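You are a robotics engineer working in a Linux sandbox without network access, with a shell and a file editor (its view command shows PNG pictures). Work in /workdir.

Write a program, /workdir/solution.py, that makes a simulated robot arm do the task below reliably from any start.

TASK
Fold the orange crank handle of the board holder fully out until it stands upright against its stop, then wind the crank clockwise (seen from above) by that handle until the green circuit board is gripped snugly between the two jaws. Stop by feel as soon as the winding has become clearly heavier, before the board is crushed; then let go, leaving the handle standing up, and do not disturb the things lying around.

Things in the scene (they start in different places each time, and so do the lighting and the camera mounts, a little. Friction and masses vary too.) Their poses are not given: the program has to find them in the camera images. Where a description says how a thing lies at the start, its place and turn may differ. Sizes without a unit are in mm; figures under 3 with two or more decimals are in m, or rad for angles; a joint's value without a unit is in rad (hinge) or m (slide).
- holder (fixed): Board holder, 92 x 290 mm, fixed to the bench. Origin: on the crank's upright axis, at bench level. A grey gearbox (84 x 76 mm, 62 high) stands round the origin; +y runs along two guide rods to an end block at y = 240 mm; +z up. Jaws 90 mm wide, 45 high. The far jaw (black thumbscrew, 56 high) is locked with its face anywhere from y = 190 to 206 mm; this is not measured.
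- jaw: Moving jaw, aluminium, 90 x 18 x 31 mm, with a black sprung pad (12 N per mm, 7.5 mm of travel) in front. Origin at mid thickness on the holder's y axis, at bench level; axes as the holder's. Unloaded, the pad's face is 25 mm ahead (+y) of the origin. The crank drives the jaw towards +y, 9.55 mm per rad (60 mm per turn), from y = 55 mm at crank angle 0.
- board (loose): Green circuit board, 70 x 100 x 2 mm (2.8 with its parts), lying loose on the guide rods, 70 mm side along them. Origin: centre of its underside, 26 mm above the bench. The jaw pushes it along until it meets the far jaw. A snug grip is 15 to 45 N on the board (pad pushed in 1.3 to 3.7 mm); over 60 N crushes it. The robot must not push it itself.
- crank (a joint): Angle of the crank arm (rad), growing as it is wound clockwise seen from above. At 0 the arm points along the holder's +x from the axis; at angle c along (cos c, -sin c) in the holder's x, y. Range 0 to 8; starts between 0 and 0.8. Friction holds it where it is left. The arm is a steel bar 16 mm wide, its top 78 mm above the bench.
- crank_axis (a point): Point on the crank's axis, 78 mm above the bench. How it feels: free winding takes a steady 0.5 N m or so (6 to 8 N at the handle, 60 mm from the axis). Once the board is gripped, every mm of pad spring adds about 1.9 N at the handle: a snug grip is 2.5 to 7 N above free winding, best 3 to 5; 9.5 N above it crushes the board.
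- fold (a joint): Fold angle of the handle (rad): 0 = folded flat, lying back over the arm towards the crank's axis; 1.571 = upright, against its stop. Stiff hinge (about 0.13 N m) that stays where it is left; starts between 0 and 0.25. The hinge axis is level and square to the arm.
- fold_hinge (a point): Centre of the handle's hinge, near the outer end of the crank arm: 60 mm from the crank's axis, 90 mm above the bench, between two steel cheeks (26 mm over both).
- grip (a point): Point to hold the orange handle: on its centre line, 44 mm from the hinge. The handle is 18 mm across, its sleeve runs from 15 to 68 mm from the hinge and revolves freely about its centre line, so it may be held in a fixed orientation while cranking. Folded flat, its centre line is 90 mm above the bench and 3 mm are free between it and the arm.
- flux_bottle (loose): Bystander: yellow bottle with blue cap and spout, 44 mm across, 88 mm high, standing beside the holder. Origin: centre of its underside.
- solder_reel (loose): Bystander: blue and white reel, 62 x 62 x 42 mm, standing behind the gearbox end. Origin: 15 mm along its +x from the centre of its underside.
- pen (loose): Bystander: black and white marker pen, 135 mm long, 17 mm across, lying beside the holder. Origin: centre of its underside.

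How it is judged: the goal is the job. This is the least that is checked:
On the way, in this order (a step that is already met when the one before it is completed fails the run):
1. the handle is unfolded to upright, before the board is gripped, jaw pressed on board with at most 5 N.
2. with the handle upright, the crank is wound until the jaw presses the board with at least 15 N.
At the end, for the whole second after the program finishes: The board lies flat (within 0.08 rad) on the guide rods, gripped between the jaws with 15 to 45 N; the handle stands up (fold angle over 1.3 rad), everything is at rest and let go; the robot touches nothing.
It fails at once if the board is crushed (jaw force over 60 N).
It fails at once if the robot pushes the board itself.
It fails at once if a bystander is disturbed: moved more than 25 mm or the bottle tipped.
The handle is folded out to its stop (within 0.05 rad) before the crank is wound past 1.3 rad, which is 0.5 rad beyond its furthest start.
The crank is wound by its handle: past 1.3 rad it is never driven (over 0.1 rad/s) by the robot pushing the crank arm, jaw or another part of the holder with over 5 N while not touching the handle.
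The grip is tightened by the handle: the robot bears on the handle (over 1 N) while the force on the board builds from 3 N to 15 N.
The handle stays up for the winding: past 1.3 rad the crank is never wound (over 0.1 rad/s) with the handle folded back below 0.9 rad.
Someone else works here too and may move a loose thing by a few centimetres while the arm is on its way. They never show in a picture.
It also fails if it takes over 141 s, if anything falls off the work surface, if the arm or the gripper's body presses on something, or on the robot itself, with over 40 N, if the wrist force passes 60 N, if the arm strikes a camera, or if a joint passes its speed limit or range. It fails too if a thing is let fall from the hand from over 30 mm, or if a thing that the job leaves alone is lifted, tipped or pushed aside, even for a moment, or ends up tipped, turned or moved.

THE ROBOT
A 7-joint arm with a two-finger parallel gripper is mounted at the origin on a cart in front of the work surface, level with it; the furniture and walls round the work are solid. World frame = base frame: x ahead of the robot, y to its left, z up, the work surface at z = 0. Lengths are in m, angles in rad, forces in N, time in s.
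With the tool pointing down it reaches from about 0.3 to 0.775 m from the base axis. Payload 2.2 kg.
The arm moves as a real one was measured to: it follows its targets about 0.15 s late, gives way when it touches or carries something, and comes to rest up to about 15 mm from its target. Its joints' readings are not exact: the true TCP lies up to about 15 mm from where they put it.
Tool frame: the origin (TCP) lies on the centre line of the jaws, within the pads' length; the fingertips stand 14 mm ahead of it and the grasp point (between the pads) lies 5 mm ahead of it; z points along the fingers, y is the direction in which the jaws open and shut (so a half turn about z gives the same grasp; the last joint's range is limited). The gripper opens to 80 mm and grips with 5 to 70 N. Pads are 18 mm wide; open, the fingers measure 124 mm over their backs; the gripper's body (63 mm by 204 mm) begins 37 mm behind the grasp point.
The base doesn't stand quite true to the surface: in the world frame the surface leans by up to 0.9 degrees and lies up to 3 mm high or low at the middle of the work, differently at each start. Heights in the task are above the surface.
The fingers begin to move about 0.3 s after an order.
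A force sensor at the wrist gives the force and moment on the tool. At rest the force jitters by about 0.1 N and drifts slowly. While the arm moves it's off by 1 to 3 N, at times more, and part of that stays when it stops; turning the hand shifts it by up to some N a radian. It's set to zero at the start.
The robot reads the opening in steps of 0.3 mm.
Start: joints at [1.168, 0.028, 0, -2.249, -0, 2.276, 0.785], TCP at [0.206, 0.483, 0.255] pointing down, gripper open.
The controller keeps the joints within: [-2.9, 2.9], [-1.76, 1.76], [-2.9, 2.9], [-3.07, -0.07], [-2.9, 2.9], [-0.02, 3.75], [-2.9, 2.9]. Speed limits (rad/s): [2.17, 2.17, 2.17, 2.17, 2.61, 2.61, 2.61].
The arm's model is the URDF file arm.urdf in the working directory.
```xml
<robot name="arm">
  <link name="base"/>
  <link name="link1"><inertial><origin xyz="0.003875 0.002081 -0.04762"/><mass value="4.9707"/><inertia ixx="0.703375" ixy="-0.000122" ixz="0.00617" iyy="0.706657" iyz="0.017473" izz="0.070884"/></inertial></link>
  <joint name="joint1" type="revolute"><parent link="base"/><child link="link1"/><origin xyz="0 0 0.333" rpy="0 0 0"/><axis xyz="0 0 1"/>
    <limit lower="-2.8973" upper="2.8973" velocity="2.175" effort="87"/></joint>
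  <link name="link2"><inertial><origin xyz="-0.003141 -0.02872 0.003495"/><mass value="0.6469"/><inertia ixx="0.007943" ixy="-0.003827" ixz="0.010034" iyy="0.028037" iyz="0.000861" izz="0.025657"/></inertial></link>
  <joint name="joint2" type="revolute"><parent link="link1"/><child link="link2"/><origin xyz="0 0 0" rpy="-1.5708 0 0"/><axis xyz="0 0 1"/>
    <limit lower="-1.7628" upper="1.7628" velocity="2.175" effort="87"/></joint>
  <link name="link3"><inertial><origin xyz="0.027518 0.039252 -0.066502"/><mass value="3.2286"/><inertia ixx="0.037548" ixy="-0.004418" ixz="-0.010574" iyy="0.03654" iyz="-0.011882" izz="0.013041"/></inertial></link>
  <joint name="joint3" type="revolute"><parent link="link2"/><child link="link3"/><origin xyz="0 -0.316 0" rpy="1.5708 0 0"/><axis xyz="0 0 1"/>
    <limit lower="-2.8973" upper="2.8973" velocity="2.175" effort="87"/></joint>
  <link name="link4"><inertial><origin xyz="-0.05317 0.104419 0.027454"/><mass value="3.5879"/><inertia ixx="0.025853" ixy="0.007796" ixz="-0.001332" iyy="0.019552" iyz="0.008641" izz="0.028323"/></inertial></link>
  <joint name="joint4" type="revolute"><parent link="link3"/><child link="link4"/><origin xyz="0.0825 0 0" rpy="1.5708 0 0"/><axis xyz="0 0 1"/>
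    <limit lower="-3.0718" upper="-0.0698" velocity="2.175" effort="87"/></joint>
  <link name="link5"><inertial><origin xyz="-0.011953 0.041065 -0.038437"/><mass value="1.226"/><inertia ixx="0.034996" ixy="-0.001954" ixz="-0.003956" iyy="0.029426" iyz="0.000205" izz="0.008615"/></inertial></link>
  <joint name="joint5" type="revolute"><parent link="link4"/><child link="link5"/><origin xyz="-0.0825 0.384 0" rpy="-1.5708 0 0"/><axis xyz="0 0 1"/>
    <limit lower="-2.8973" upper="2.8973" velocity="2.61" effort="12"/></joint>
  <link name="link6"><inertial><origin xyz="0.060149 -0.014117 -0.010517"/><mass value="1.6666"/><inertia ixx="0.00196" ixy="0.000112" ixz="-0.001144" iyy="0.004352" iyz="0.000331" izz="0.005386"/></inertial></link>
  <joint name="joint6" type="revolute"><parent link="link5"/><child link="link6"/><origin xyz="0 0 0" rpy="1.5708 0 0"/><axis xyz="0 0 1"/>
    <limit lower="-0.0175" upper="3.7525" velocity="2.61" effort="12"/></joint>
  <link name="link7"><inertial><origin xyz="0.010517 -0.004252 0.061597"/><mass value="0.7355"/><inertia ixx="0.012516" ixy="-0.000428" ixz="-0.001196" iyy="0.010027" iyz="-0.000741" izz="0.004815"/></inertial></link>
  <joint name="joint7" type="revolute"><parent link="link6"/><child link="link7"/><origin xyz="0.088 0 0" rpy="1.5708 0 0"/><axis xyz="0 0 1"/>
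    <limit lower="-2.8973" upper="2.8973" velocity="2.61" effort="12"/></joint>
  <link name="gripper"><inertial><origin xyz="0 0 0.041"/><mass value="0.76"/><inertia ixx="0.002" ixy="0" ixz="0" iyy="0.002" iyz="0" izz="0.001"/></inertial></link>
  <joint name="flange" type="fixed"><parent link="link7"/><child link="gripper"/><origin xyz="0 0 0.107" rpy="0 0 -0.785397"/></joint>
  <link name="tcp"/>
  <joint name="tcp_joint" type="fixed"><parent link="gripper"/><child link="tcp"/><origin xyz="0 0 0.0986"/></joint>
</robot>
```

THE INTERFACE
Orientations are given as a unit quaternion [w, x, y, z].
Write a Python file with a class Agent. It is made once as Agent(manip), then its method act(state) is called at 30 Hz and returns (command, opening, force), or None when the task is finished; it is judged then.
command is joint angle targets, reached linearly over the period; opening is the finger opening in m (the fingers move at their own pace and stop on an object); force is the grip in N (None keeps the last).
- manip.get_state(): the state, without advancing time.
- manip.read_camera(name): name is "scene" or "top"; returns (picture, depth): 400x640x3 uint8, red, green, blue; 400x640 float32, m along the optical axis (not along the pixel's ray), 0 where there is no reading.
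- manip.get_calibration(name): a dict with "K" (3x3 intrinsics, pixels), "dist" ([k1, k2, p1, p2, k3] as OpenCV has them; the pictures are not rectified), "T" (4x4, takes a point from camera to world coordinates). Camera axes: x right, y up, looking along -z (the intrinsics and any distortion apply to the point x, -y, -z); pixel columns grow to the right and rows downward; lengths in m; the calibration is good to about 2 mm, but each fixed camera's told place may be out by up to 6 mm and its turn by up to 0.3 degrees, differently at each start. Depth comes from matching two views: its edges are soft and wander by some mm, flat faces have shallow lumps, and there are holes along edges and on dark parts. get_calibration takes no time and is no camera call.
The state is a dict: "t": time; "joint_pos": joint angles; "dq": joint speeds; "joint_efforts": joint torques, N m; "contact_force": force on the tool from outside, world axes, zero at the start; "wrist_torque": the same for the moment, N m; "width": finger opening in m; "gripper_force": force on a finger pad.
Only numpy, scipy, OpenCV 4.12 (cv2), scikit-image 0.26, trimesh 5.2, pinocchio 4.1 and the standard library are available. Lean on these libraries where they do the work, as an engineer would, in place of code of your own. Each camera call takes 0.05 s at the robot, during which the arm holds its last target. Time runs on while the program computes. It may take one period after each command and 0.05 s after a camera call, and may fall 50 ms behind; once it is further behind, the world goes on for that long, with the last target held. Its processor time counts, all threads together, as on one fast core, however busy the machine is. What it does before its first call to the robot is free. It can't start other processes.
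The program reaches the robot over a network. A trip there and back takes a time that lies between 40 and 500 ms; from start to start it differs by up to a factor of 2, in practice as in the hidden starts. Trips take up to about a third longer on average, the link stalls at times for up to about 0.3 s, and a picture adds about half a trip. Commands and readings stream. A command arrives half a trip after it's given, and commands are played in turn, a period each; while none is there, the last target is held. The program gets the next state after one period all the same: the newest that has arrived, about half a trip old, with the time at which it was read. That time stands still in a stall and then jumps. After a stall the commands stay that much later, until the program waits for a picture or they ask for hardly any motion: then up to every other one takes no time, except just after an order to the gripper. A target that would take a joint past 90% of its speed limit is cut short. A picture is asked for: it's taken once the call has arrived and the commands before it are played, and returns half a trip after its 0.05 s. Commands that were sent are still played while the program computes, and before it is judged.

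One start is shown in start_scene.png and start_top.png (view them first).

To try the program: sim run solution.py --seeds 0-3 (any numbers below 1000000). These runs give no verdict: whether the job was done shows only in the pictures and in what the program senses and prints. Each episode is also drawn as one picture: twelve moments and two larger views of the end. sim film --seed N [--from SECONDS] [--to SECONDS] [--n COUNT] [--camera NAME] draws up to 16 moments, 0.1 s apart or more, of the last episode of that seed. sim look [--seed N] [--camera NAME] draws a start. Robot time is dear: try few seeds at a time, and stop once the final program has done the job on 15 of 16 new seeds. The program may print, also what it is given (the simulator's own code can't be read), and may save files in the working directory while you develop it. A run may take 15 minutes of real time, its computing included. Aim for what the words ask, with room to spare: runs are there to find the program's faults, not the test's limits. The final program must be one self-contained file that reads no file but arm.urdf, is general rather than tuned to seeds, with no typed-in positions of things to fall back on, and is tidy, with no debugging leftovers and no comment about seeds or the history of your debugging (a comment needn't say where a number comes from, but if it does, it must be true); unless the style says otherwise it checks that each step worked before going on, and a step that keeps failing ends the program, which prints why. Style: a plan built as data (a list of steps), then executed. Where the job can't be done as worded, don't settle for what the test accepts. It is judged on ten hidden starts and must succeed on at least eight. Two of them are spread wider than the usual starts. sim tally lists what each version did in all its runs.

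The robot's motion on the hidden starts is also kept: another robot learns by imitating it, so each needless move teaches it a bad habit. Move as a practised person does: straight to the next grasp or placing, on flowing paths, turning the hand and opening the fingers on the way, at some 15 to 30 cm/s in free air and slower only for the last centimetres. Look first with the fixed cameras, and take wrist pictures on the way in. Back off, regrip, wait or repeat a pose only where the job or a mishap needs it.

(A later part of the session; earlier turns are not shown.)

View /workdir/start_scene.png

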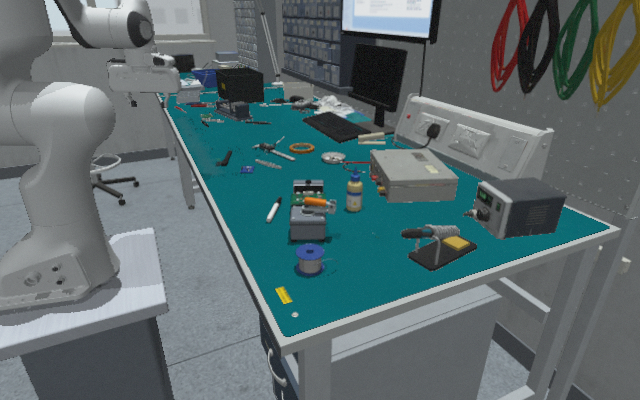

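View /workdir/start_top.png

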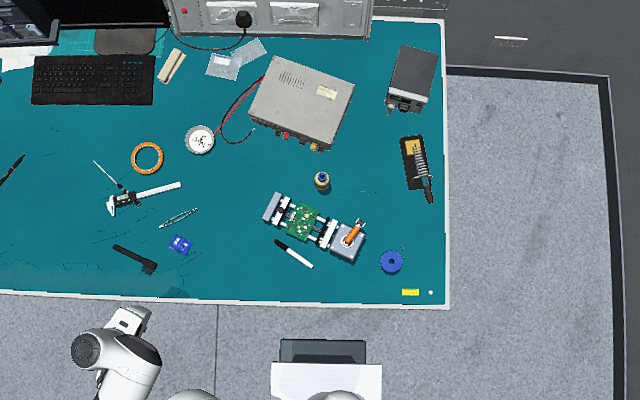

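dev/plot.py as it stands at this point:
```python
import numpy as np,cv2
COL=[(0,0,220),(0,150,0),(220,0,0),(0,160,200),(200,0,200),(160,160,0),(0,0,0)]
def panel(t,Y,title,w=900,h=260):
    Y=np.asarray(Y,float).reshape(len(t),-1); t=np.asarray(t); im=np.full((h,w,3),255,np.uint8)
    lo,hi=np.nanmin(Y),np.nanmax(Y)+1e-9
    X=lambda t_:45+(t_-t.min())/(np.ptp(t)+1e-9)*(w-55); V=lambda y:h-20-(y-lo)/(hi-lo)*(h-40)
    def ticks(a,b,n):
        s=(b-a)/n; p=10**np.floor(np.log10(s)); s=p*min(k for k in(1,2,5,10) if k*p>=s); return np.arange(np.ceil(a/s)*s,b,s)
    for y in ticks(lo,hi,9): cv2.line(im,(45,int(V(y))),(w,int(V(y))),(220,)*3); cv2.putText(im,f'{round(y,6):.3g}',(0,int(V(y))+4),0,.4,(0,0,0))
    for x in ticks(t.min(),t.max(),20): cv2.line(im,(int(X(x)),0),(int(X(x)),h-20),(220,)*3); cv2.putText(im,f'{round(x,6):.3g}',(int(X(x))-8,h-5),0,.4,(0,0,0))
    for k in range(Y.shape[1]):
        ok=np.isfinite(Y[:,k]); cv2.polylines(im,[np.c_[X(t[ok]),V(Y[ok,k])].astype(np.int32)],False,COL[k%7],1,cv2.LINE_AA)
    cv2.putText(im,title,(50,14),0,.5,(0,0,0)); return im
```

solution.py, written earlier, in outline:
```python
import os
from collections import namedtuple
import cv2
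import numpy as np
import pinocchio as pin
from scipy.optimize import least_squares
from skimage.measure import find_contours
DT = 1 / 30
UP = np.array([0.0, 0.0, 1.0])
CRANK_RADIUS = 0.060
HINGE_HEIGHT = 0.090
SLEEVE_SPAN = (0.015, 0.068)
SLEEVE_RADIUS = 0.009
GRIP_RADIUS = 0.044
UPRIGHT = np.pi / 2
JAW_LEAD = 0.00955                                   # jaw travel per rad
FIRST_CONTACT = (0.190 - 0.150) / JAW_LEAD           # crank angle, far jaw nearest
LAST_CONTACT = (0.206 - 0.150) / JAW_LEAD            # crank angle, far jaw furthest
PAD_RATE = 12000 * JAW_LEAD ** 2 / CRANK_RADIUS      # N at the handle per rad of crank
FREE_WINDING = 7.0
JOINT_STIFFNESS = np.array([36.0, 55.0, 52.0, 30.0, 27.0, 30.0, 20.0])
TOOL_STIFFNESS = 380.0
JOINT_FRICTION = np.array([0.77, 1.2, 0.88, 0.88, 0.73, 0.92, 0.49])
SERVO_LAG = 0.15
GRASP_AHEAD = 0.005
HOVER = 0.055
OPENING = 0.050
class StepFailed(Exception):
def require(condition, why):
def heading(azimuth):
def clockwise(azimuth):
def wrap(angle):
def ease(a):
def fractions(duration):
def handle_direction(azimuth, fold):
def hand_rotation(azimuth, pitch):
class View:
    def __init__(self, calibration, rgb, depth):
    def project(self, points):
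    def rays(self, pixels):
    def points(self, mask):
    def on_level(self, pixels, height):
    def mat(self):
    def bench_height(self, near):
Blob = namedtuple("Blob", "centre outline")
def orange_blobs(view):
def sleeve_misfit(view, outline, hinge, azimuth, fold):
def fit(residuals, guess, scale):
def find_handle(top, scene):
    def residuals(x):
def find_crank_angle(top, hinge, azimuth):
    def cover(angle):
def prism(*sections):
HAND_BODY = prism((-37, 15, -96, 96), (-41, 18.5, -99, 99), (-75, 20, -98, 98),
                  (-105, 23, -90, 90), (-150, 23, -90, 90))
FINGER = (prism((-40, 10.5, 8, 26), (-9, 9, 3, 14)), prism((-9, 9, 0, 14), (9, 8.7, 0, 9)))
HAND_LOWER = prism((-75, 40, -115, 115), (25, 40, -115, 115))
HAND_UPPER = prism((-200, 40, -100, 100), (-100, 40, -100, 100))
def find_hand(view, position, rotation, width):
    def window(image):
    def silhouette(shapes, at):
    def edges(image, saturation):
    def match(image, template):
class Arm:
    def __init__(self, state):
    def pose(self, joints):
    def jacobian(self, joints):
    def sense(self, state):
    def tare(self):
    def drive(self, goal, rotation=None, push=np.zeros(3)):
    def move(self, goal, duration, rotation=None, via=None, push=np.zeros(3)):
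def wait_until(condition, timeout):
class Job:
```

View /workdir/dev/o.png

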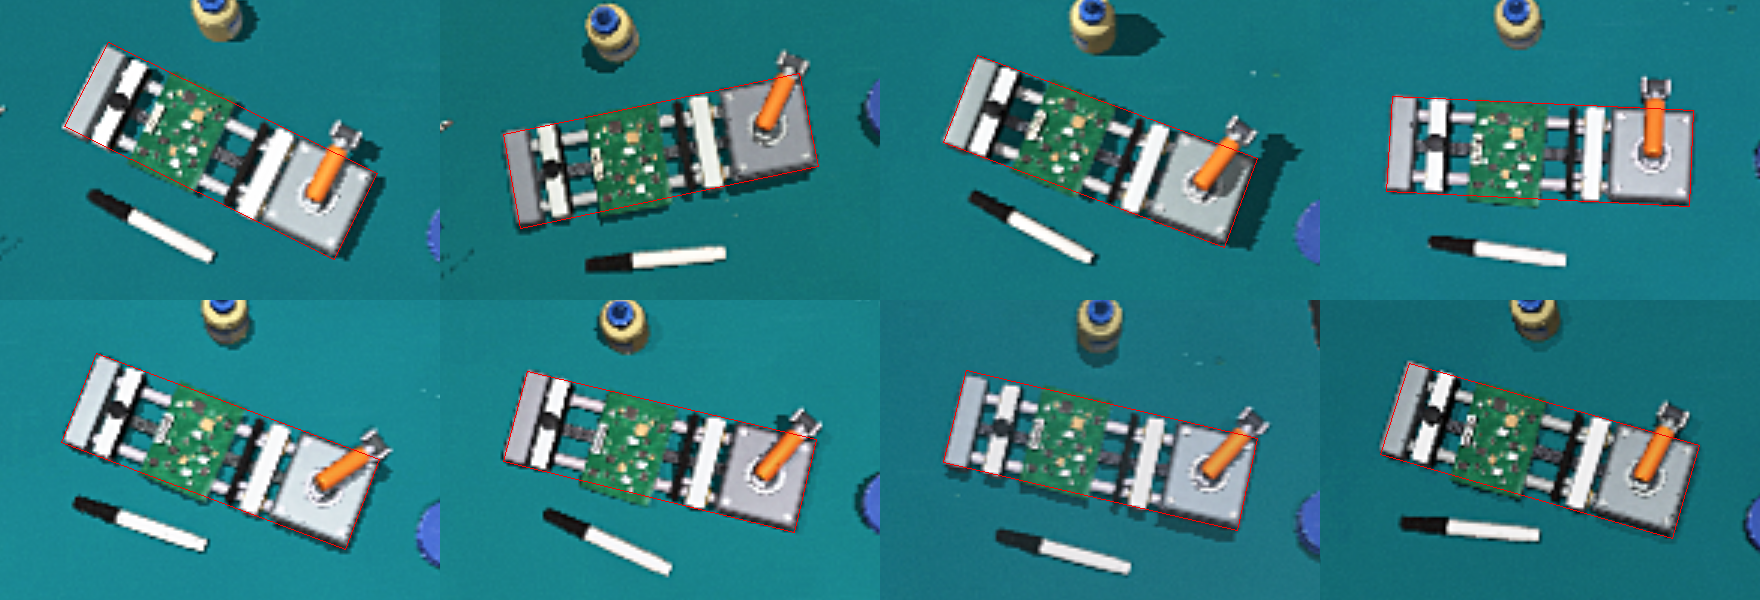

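```bash
cd /workdir; cat > dev/go.sh <<'E'
cd /workdir; cat solution.py dev/wrap.py > dev/run.py; sim run dev/run.py --seeds $1
E
cat > dev/an.py <<'E'
import sys,glob,pickle; sys.path[:0]=['.','dev']
from solution import *; from plot import *
np.set_printoptions(precision=2,suppress=True,linewidth=200)
fs=sorted(glob.glob('dev/logs/*.pkl')); fs=fs[-int(sys.argv[1]):] if len(sys.argv)==2 else [fs[int(i)] for i in sys.argv[2:]]
cols=[];rows=[]
for f in fs:
    L,pics=pickle.load(open(f,'rb')); L0=L
    print(f,'lag',L[-1]['lag'],'shift',L[-1]['hand_shift']*1e3,[(l['step'][:10],round(l['t'],1)) for l,m in zip(L,[{'step':0}]+L) if l['step']!=m['step']],L[-1]['t'])
    L=L[next(i for i,l in enumerate(L) if l['step'].startswith('sight'))-15:]
    g=lambda n:np.array([l[n] for l in L]); t=g('t'); az=g('azimuth'); E=np.array([np.c_[heading(a),clockwise(a),UP] for a in az])
    loc=lambda v:np.einsum('ni,nij->nj',v,E)
    dbg=np.array([l['debug'] if l['debug'].ndim else np.full(8,np.nan) for l in L]); 
    rot=np.array([pin.log3(l['rot']@l['grot'].T) for l in L])
    ax=np.array([l['axis'] if l['axis'].ndim else l['hinge']-.06*heading(l['azimuth']) for l in L]); ax[:,2]=g('hinge')[:,2]
    ps=[panel(t,loc(g('ex')),'exerted out/cw/up'),panel(t,loc(g('pos')-ax)*1e3,'pos'),panel(t,np.clip(loc(g('goal')-g('pos'))*1e3,-20,30),'goal-pos'),panel(t,np.c_[rot*100,(g('width')*1e3-18).clip(-3,3)],'rot err, width'),panel(t,loc(g('wrist_torque')),'M')]
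    ps.append(panel(t,np.nan_to_num(dbg[:,:5]),'cmd meas rise outward lift')); cols.append(np.vstack(ps))
    row=[]
    for n,c,im,d,st in pics[2:7]:
        v=View(c,im,d); A=Arm(st); u,w=v.project(A.position+L[-1]['hand_shift'])[0].astype(int); row.append(cv2.resize(im[w-25:w+55,u-35:u+35,::-1],None,fx=6,fy=6,interpolation=cv2.INTER_CUBIC))
    rows.append(np.hstack(row+[row[0]*0]*(5-len(row))))
cv2.imwrite('dev/o.png',np.hstack(cols)); cv2.imwrite('dev/o2.png',np.vstack(rows))
E
bash dev/go.sh 0-1; python dev/an.py 2
```

View /workdir/dev/o.png

View /workdir/dev/o2.png

```text
seed 0: ran (25.19 s, 0.16 s of it while the program computed)
  peaks (forces smoothed over 0.04 s; joint_speed as a share of its limit): {'wrist_N': 14.64, 'joint_speed': 0.21}
  printed:
    rise 4.370364580479655 angle 5.683125626671649
    /workdir/dev/logs/001_1329.pkl
seed 1: ran (23.57 s, 0.22 s of it while the program computed)
  peaks (forces smoothed over 0.04 s; joint_speed as a share of its limit): {'wrist_N': 15.04, 'joint_speed': 0.23}
  printed:
    rise 3.9914049212774425 angle 5.3674704311114185
    /workdir/dev/logs/000_1328.pkl
seed 0 drawn, picture: /workdir/pics/film_12_0.png
seed 1 drawn, picture: /workdir/pics/film_12_1.png
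2 run
dev/logs/000_1328.pkl lag 0.4425 shift [-3.58  2.95 -5.91] [('find the h', 0.0), ('move over ', 0.9), ('sight the ', 4.0), ('lower the ', 4.5), ('pinch the ', 6.5), ('peek', 7.6), ('fold the h', 8.1), ('peek', 10.9), ('wind', 11.4), ('let go', 19.4), ('withdraw', 20.6), ('peek', 21.5)] 22.0083
dev/logs/001_1329.pkl lag 0.48000000000000004 shift [-5.85 -0.95  1.3 ] [('find the h', 0.0), ('move over ', 0.9), ('sight the ', 3.8), ('lower the ', 4.4), ('pinch the ', 6.6), ('peek', 7.7), ('fold the h', 8.2), ('peek', 11.2), ('wind', 11.7), ('let go', 20.9), ('withdraw', 22.2), ('peek', 23.1)] 23.6083
```

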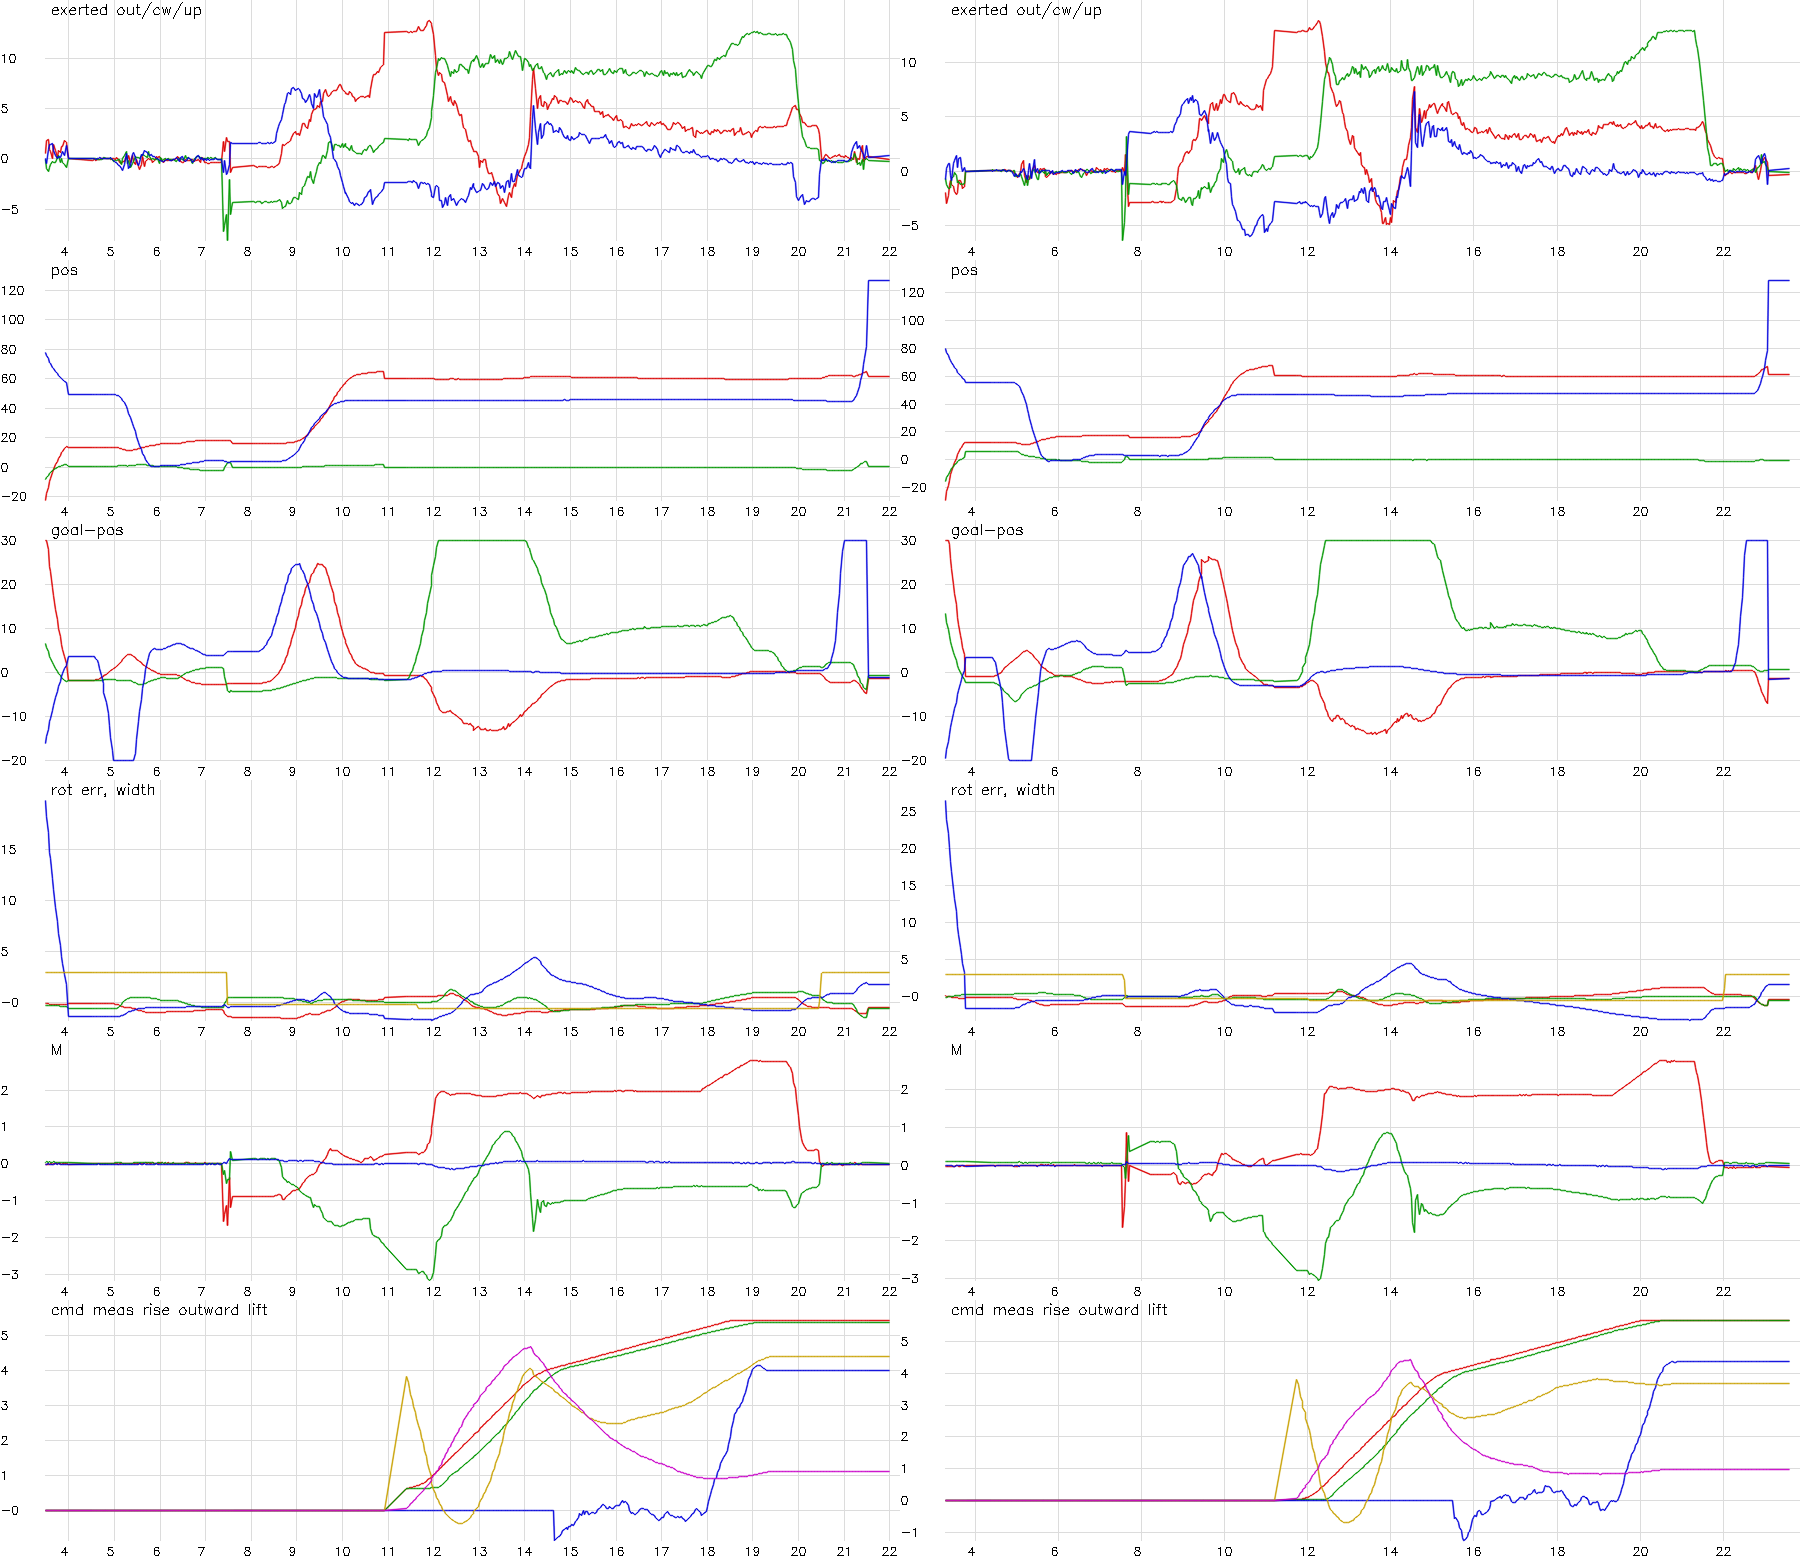

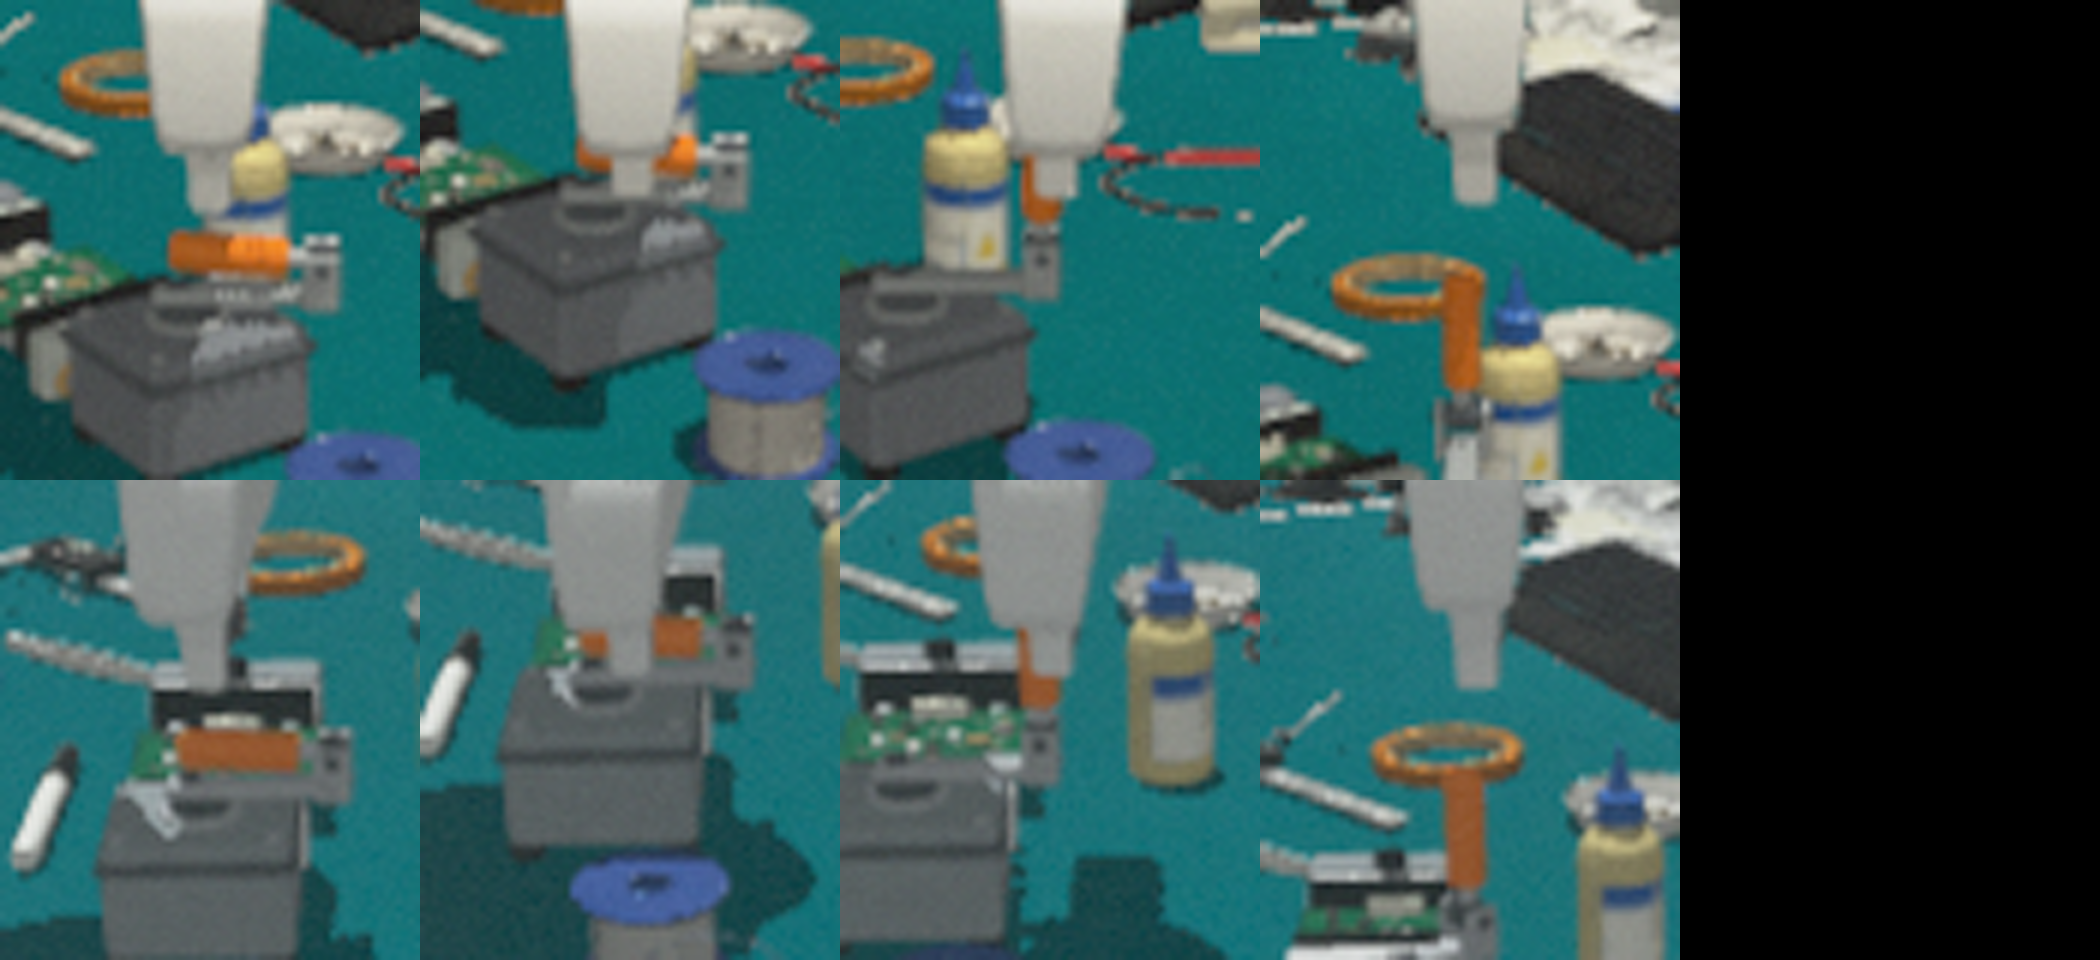

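```bash
cd /workdir; for v in "9 0.0 0.0 3.5" "28 0.0 0.0 7" "15 0.5 0.0 4"; do set -- $v
cat solution.py > dev/run.py; cat >> dev/run.py <<E
PLAN=PLAN[:8]
PLAN[1].arguments['pitch']=$2; PLAN[4].arguments['force']=$1; PLAN[6].arguments.update(pitch0=$2,pitch=$3,effort=$4,stop_force=$4+4)
E
cat dev/wrap.py >> dev/run.py; sim run dev/run.py --seeds 2-2 | grep -v drawn; done; python dev/an.py 3;  python -c "
import cv2;a=cv2.imread('dev/o.png');cv2.imwrite('dev/o.png',cv2.resize(a[:1040],None,fx=.74,fy=1))"
```

View /workdir/dev/o.png

View /workdir/dev/o2.png

```text
seed 2: ran (17.01 s, 0.18 s of it while the program computed)
  peaks (forces smoothed over 0.04 s; joint_speed as a share of its limit): {'wrist_N': 11.34, 'joint_speed': 0.23}
  printed:
    /workdir/dev/logs/002_1394.pkl
1 run
seed 2: ran (17.2 s, 0.18 s of it while the program computed)
  peaks (forces smoothed over 0.04 s; joint_speed as a share of its limit): {'wrist_N': 13.55, 'joint_speed': 0.23}
  printed:
    /workdir/dev/logs/003_1417.pkl
1 run
seed 2: ran (15.89 s, 0.22 s of it while the program computed)
  peaks (forces smoothed over 0.04 s; joint_speed as a share of its limit): {'wrist_N': 14.69, 'joint_speed': 0.49}
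  printed:
    /workdir/dev/logs/004_1442.pkl
1 run
dev/logs/002_1394.pkl lag 0.70085 shift [ -8.52   7.25 -12.98] [('find the h', 0.0), ('move over ', 1.4), ('sight the ', 4.8), ('lower the ', 5.7), ('pinch the ', 8.9), ('peek', 10.1), ('fold the h', 10.9), ('peek', 14.4)] 15.25
dev/logs/003_1417.pkl lag 0.70085 shift [ -8.52   7.25 -12.98] [('find the h', 0.0), ('move over ', 1.4), ('sight the ', 4.8), ('lower the ', 5.7), ('pinch the ', 8.9), ('peek', 10.1), ('fold the h', 10.9), ('peek', 14.6)] 15.425
dev/logs/004_1442.pkl lag 0.70085 shift [-8.35  6.   -4.18] [('find the h', 0.0), ('move over ', 1.4), ('sight the ', 4.8), ('lower the ', 5.7), ('pinch the ', 8.5), ('peek', 9.7), ('fold the h', 10.5), ('peek', 13.3)] 14.1333
```

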